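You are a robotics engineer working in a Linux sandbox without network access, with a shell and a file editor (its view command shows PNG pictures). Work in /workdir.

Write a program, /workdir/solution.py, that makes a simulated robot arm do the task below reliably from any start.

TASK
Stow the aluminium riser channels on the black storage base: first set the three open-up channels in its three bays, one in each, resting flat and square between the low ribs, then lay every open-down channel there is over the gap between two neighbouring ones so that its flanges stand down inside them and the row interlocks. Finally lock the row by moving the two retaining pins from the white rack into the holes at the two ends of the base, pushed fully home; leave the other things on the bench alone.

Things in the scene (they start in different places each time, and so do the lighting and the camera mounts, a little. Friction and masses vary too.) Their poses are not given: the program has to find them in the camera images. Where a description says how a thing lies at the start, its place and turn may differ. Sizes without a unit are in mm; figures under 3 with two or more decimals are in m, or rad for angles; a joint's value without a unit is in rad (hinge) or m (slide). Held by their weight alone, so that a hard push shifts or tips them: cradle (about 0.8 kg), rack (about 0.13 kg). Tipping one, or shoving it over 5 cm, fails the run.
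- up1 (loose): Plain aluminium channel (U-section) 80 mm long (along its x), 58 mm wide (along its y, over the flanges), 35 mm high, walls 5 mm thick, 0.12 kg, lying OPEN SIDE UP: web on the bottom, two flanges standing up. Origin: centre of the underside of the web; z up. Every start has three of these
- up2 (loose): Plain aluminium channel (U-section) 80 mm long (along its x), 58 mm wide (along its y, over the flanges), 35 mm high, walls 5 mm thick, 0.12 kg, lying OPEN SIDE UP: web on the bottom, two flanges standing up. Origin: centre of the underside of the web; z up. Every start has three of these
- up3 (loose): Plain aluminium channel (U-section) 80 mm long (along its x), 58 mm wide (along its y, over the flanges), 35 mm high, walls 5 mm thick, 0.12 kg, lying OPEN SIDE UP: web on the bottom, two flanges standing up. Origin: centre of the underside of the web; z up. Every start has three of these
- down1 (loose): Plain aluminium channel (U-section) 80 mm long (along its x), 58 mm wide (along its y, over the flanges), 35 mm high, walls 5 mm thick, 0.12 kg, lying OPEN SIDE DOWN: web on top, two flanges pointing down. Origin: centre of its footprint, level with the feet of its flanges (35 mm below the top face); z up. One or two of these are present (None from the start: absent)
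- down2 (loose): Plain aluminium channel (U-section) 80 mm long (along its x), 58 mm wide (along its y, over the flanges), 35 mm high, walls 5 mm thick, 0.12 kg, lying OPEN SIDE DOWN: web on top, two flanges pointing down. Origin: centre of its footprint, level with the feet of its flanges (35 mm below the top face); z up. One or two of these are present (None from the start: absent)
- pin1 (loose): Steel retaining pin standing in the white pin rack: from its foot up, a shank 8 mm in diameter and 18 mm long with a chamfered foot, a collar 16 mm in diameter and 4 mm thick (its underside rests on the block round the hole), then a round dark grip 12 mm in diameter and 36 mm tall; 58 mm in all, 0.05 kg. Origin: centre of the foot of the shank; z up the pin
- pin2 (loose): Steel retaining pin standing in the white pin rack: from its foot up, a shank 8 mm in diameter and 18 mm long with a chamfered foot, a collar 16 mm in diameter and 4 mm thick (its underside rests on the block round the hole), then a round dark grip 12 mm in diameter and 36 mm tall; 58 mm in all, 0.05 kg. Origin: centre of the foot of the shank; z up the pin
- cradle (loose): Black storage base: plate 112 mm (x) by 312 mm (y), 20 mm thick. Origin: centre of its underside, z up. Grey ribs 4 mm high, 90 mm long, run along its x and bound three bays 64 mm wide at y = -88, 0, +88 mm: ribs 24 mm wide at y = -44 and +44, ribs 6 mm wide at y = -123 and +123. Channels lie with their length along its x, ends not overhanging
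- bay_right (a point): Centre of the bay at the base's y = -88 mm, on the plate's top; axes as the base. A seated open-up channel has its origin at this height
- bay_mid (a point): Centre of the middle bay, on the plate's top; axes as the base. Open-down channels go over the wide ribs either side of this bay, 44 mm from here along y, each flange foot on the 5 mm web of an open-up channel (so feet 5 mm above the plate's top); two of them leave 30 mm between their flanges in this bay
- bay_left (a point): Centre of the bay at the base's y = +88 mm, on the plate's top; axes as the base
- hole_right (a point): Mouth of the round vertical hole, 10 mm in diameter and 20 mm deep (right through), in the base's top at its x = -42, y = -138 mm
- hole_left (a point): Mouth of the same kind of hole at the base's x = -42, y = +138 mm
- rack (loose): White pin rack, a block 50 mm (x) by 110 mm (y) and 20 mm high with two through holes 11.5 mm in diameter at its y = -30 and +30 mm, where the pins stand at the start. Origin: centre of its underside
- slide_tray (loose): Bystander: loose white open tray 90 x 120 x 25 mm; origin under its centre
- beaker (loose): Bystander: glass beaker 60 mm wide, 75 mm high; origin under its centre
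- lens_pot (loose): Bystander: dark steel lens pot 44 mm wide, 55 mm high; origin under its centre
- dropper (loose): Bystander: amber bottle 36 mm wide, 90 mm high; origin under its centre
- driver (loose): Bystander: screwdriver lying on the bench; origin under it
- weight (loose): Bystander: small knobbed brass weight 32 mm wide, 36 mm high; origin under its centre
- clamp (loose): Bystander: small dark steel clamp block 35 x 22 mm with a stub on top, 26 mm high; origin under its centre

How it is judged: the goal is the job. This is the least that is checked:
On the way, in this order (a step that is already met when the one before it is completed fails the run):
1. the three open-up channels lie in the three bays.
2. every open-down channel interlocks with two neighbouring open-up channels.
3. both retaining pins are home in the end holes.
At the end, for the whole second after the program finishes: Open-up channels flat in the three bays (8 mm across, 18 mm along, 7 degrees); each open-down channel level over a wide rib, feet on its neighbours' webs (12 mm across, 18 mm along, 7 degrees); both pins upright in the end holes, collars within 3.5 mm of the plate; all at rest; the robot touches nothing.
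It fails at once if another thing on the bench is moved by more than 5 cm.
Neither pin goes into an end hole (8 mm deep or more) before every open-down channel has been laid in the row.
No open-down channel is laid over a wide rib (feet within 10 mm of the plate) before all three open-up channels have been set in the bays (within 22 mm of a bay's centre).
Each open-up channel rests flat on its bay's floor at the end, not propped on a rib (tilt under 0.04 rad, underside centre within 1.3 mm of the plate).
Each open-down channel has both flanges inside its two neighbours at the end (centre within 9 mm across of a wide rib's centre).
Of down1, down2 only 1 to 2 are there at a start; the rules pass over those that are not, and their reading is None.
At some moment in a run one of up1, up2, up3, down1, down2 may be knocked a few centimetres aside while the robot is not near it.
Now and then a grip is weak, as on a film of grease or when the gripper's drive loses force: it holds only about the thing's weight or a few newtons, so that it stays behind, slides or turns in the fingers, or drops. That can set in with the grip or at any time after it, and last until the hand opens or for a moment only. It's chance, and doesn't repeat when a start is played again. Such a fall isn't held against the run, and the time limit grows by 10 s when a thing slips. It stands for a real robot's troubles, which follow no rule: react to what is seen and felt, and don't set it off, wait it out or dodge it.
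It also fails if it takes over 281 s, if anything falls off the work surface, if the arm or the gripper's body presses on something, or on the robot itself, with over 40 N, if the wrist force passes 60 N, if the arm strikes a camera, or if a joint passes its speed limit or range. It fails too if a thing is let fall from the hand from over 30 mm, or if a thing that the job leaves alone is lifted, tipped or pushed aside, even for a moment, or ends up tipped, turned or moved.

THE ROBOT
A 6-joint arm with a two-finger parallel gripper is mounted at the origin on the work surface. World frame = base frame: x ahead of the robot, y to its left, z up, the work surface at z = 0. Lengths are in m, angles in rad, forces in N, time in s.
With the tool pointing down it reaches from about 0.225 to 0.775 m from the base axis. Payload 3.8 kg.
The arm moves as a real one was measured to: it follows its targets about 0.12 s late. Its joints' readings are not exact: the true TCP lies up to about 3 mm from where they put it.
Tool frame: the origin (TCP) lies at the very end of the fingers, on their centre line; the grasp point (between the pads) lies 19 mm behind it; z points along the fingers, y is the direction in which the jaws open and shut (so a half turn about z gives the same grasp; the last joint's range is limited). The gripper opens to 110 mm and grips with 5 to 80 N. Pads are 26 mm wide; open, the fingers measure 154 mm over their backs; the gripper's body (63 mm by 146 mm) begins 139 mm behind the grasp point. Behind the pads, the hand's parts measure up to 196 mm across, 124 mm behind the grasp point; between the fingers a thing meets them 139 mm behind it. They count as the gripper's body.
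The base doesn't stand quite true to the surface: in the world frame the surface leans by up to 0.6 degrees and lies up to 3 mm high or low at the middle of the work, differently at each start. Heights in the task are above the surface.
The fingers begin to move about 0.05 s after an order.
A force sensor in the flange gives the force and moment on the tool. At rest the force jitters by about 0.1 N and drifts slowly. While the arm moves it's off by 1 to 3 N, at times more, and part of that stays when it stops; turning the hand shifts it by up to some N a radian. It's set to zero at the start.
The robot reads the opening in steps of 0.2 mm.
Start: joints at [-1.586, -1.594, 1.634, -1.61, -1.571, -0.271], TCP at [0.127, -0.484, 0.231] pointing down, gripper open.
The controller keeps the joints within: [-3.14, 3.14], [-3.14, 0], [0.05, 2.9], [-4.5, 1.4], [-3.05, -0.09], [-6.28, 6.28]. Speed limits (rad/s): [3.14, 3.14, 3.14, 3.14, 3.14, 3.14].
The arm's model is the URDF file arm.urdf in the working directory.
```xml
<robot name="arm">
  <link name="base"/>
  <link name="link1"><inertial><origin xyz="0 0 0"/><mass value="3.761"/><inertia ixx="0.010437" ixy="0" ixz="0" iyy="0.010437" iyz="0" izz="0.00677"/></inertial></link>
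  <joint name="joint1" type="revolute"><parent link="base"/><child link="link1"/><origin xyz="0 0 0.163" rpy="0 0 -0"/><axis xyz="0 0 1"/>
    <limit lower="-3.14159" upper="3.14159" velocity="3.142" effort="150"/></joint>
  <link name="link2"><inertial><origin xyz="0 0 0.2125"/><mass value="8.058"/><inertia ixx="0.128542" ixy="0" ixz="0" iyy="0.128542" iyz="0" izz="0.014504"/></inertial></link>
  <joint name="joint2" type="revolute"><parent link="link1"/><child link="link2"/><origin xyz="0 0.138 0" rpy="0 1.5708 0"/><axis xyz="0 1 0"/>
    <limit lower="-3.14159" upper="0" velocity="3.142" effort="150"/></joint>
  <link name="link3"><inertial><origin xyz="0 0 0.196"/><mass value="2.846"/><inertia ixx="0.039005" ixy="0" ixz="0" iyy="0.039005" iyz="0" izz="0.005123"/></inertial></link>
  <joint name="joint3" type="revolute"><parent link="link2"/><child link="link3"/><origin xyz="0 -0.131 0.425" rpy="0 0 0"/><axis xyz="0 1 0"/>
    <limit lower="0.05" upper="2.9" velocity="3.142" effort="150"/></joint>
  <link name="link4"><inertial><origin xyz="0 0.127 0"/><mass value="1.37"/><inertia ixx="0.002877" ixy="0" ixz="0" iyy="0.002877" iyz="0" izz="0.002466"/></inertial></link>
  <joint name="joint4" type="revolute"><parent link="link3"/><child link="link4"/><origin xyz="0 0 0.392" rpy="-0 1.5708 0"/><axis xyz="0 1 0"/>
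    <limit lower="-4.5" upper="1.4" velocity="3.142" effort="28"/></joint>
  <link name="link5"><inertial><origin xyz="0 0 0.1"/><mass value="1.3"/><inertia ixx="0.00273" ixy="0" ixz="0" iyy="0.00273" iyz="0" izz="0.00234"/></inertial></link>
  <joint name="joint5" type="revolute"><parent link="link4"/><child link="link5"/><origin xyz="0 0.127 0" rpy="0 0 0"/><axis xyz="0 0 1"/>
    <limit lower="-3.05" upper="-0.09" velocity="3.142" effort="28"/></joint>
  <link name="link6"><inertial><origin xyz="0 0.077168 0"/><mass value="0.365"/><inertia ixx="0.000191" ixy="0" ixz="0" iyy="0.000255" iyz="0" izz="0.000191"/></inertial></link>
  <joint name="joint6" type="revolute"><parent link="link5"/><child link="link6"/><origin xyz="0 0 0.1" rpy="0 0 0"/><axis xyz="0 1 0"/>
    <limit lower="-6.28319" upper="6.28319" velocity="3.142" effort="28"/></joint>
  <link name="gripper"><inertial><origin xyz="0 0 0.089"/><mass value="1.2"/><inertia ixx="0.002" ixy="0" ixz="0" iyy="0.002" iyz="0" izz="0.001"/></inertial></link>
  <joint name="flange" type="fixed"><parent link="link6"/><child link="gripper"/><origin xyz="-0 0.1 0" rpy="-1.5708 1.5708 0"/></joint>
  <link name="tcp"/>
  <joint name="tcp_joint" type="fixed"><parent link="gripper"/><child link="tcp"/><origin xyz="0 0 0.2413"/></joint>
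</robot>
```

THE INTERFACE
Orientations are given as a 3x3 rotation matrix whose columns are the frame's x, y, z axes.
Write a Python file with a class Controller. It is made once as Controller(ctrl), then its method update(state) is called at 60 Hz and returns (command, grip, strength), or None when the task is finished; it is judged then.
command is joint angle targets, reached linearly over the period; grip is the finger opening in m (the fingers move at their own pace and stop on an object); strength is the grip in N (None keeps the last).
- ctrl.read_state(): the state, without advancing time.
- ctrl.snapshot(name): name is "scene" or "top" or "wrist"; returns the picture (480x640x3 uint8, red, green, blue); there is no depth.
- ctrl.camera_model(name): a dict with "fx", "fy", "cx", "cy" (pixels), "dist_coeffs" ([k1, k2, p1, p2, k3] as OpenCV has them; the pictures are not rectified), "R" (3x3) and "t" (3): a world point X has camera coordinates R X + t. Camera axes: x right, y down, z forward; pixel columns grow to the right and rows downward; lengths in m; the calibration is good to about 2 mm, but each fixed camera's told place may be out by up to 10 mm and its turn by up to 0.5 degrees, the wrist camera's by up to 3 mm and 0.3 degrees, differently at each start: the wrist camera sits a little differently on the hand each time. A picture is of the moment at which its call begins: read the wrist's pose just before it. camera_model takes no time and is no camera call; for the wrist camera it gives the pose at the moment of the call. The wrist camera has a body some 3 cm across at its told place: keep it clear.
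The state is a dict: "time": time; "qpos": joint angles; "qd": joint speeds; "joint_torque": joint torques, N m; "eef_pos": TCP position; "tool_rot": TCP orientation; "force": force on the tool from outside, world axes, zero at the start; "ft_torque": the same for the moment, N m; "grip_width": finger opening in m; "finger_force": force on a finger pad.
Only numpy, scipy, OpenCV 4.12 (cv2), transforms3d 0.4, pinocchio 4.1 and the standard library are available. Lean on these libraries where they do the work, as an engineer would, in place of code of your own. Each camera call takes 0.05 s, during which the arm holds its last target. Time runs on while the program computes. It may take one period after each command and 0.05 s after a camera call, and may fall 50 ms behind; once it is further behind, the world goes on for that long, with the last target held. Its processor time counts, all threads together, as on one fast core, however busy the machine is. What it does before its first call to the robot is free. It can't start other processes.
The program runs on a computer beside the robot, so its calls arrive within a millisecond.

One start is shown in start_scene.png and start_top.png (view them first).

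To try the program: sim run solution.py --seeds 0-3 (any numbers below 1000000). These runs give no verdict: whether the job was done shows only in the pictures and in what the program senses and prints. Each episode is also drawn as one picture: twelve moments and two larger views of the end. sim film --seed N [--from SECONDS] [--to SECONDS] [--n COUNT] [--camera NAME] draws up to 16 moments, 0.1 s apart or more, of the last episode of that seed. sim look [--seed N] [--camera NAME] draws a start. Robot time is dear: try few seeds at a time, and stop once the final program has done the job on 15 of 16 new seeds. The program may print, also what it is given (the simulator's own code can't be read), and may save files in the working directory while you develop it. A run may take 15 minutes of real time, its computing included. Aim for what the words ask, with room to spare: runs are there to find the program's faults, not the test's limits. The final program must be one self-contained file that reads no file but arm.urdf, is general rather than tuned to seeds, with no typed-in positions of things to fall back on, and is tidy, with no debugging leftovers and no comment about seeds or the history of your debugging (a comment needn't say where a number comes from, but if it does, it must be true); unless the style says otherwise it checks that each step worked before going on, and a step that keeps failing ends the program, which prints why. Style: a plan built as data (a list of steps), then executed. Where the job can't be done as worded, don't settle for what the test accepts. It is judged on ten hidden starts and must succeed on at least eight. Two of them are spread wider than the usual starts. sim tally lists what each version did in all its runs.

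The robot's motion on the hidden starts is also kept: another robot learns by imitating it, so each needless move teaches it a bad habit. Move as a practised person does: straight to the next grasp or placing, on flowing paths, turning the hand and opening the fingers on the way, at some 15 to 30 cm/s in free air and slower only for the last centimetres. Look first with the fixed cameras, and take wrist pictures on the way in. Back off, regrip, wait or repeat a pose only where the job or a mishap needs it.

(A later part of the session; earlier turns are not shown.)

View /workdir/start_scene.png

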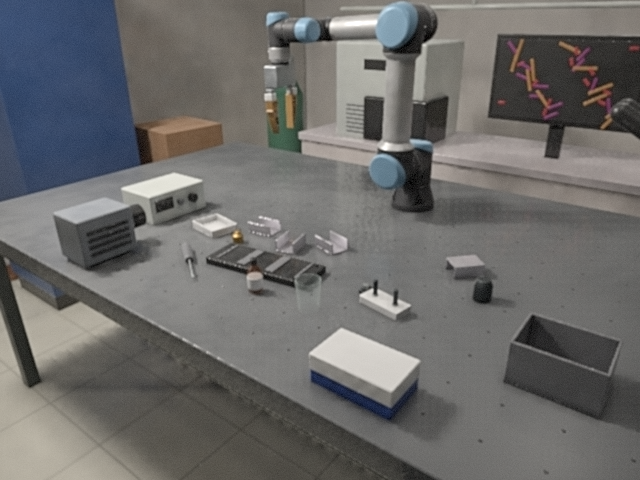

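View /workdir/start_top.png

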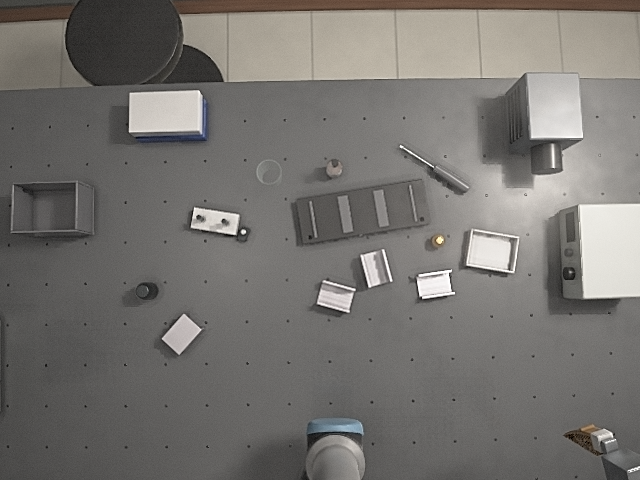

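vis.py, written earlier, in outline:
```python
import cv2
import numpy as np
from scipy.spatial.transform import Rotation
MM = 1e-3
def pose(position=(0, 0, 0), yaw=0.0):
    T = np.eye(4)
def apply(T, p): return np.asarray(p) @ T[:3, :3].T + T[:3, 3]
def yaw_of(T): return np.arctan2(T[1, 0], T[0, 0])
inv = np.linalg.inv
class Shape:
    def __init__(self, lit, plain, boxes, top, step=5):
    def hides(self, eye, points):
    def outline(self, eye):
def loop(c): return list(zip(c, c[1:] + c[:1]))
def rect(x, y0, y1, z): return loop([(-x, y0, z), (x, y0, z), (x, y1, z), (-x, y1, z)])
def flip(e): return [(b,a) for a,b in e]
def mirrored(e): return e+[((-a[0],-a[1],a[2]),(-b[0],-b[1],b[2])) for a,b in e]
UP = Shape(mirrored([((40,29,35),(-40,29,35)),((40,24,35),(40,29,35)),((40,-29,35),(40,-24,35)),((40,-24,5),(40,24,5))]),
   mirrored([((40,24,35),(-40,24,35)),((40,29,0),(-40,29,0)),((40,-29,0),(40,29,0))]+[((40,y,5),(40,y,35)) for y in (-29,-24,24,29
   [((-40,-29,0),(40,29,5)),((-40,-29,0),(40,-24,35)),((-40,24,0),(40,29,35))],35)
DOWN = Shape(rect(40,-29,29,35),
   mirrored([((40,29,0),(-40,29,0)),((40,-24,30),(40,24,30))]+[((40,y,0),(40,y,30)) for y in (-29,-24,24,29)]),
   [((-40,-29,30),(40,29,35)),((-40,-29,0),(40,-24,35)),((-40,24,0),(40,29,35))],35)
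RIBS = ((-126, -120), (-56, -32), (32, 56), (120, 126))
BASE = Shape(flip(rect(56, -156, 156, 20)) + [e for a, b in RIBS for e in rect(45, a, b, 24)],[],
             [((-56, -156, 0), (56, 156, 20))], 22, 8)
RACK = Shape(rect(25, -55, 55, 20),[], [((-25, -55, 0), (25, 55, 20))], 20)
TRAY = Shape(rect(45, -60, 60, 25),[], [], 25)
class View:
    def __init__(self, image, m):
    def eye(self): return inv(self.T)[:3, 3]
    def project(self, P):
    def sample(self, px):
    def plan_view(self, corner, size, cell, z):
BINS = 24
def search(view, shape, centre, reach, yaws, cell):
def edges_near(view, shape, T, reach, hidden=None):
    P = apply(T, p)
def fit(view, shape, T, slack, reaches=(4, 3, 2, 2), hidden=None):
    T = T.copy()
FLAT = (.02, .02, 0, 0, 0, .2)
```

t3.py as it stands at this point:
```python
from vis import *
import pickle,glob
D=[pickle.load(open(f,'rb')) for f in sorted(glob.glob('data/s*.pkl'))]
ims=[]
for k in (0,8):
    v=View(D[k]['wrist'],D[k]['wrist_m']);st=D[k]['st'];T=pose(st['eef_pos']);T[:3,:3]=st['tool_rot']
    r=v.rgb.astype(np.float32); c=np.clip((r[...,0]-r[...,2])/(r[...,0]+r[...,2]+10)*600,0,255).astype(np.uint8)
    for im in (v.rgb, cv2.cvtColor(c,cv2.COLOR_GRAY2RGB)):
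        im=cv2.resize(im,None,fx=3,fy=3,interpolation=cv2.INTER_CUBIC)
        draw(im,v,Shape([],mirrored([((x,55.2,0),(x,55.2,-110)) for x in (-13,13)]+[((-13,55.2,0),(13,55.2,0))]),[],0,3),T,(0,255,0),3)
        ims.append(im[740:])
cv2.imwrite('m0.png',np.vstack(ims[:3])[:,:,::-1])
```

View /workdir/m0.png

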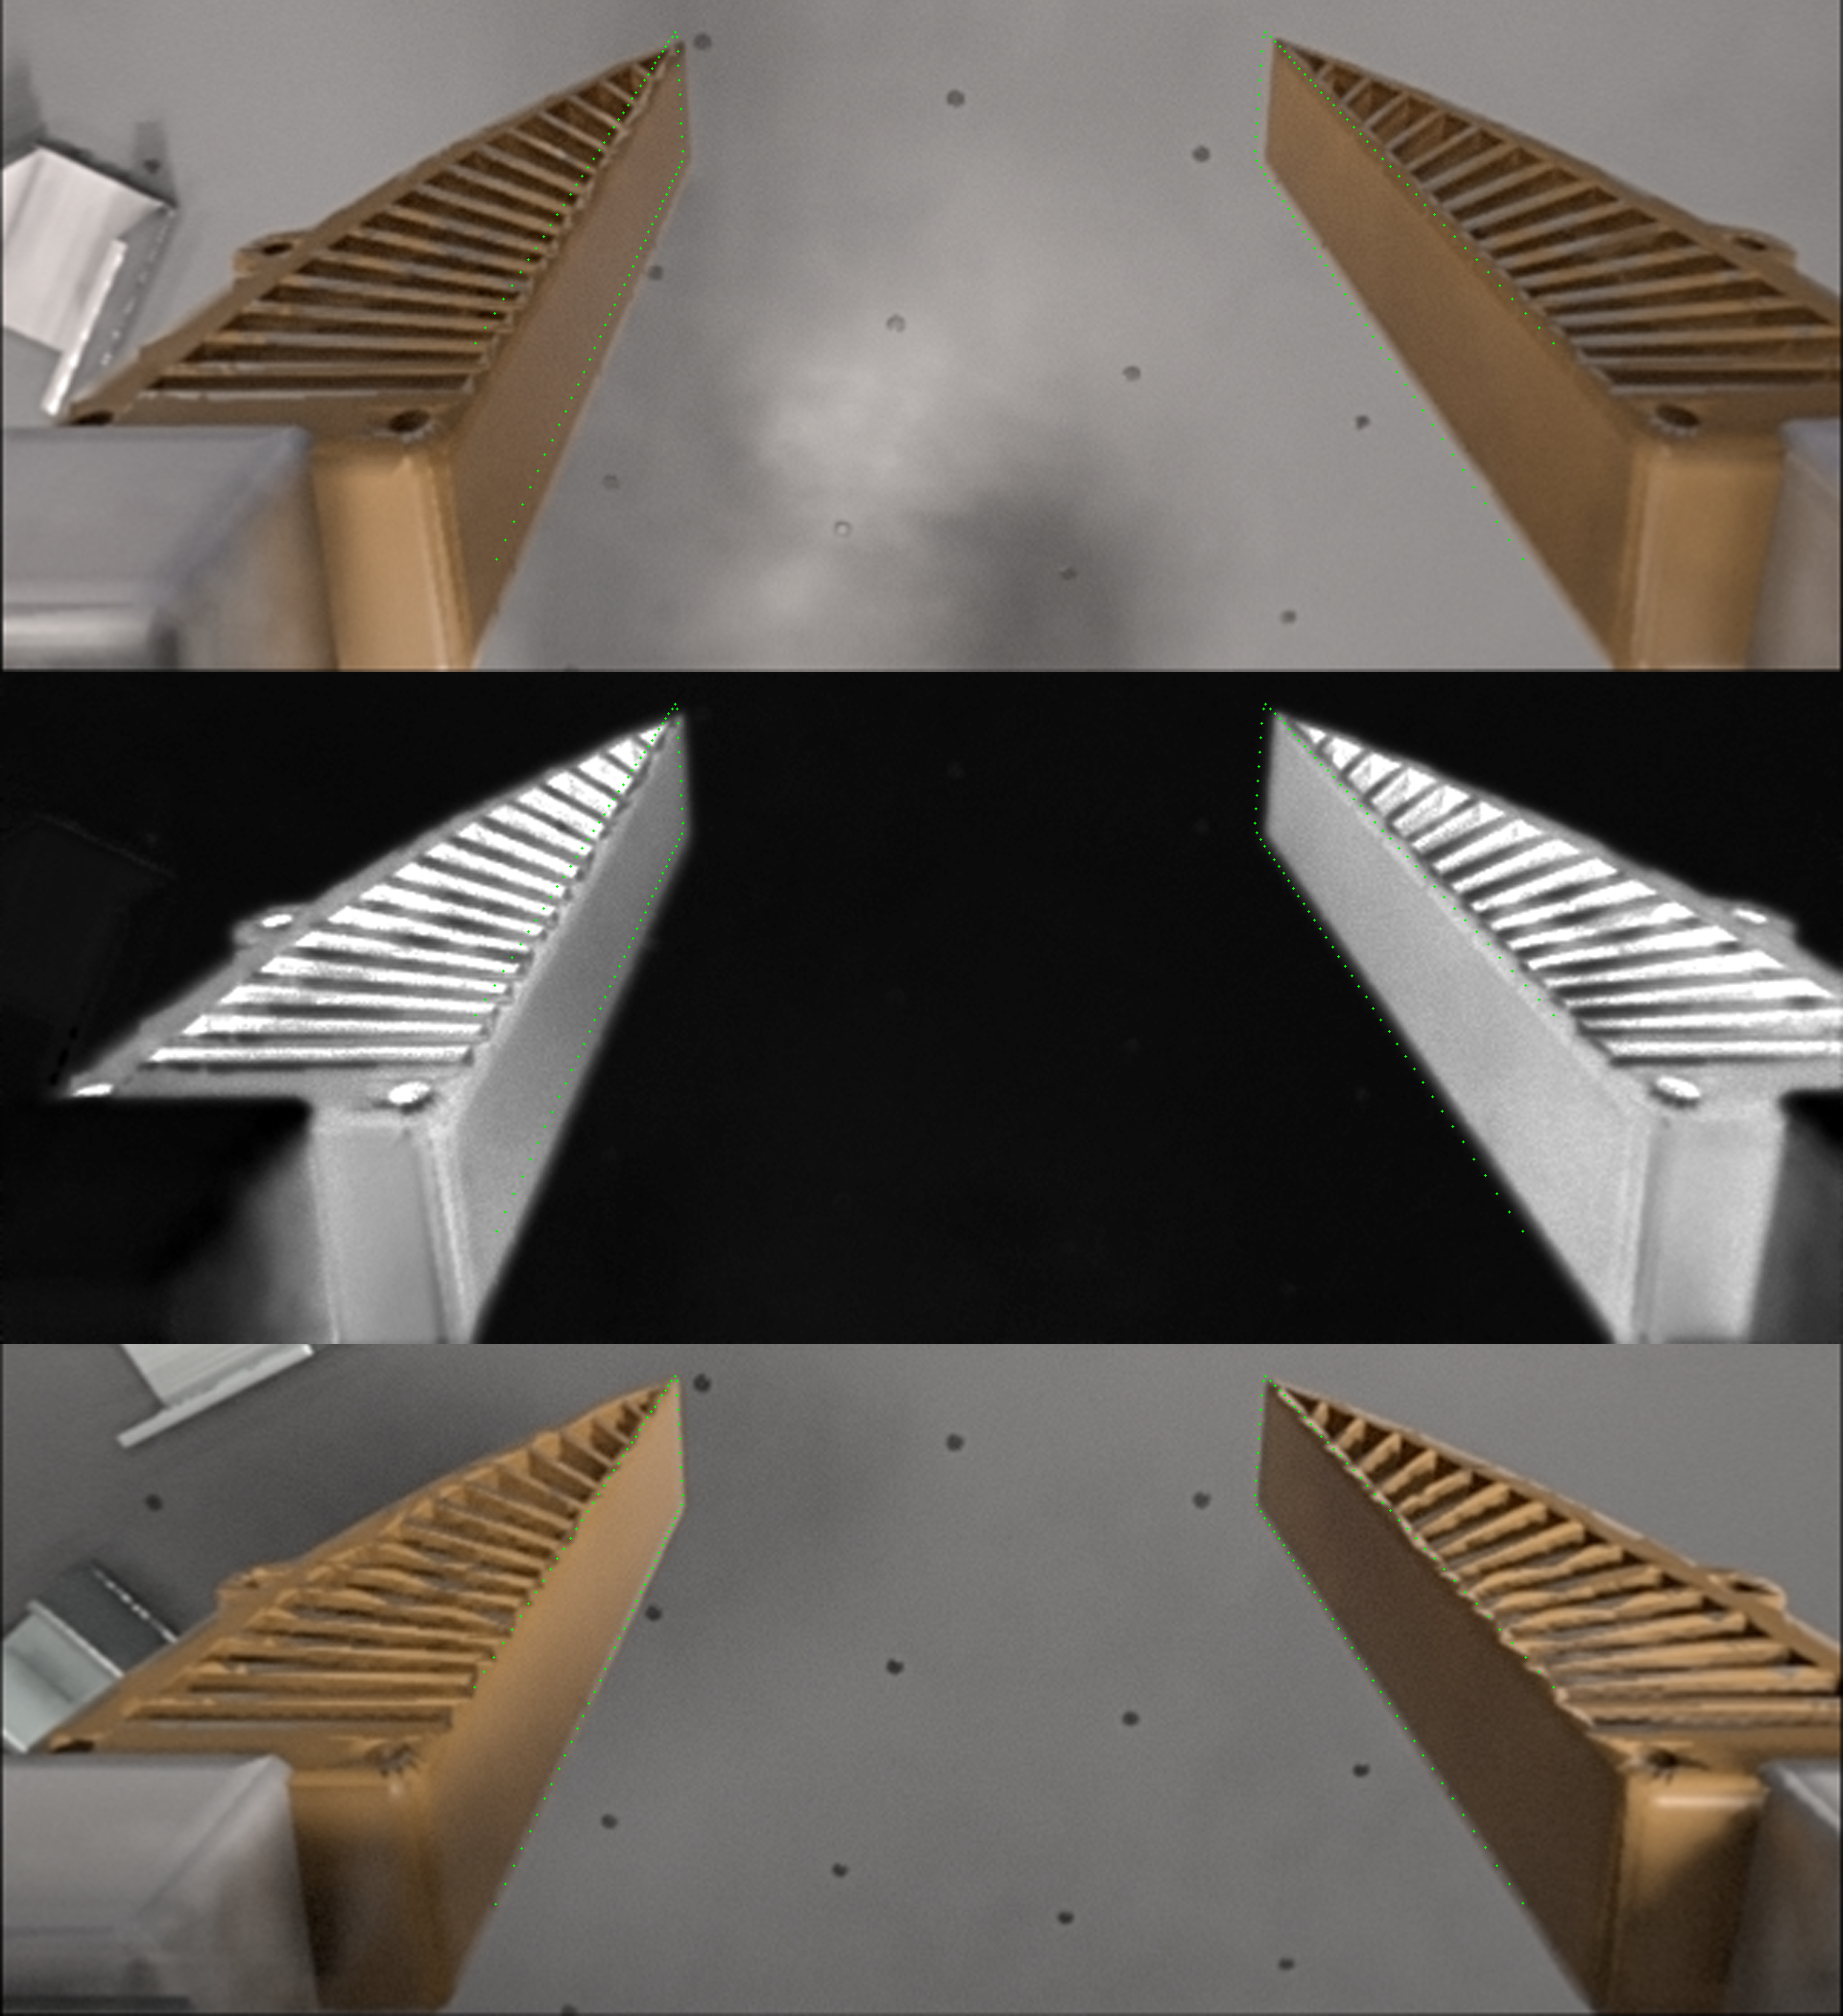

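```bash
cd /workdir; cat > t3.py <<'E'
from vis import *
import pickle,glob
from scipy.optimize import least_squares
np.set_printoptions(precision=2,suppress=True,linewidth=150)
D=[pickle.load(open(f,'rb')) for f in sorted(glob.glob('data/s*.pkl'))]
V=[]
for d in D:
    v=View(d['wrist'],d['wrist_m']);st=d['st'];T=pose(st['eef_pos']);T[:3,:3]=st['tool_rot']
    v.T=v.T@T; r=v.rgb.astype(np.float32); v.grey=(r[...,0]-r[...,2])*2; V.append(v)
print([d['st']['grip_width'] for d in D[:10]])
def edges(p):
    h,w,a,b=p
    e=[((w,h,-115),(w,h,-2)),((w-1,h,0),(-w+1,h,0)),((-w,h+a+b*.03,-3),(-w,h+a+b*.55,-55))]
    e=flip(e)
    return e+[((q[0],-q[1],q[2]),(p[0],-p[1],p[2])) for p,q in e]
p=[55.2,13,1,28]
for b in (20,24,28,32,36):
  for fl in (lambda e:e,flip):
    print(b,np.mean([fit(v,Shape(fl(edges([55.2,13,1,b])),[],[],0,2),np.eye(4),(.002,)*3+(.004,)*3,(8,5,3,2))[1] for v in V[:10]]))
E
python3 t3.py
```

```text
[0.11044000000000001, 0.11044000000000001, 0.11044000000000001, 0.11044000000000001, 0.11044000000000001, 0.11044000000000001, 0.11044000000000001, 0.11044000000000001, 0.11044000000000001, 0.11044000000000001]
20 0.03101944863573463
20 0.5620176636914916
24 0.03562863690328664
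24 0.5664440241847887
28 0.03627395941942278
28 0.5668356163845645
32 0.04057982172771422
32 0.5672459769925366
36 0.04251435790138359
36 0.5770494694082279
```

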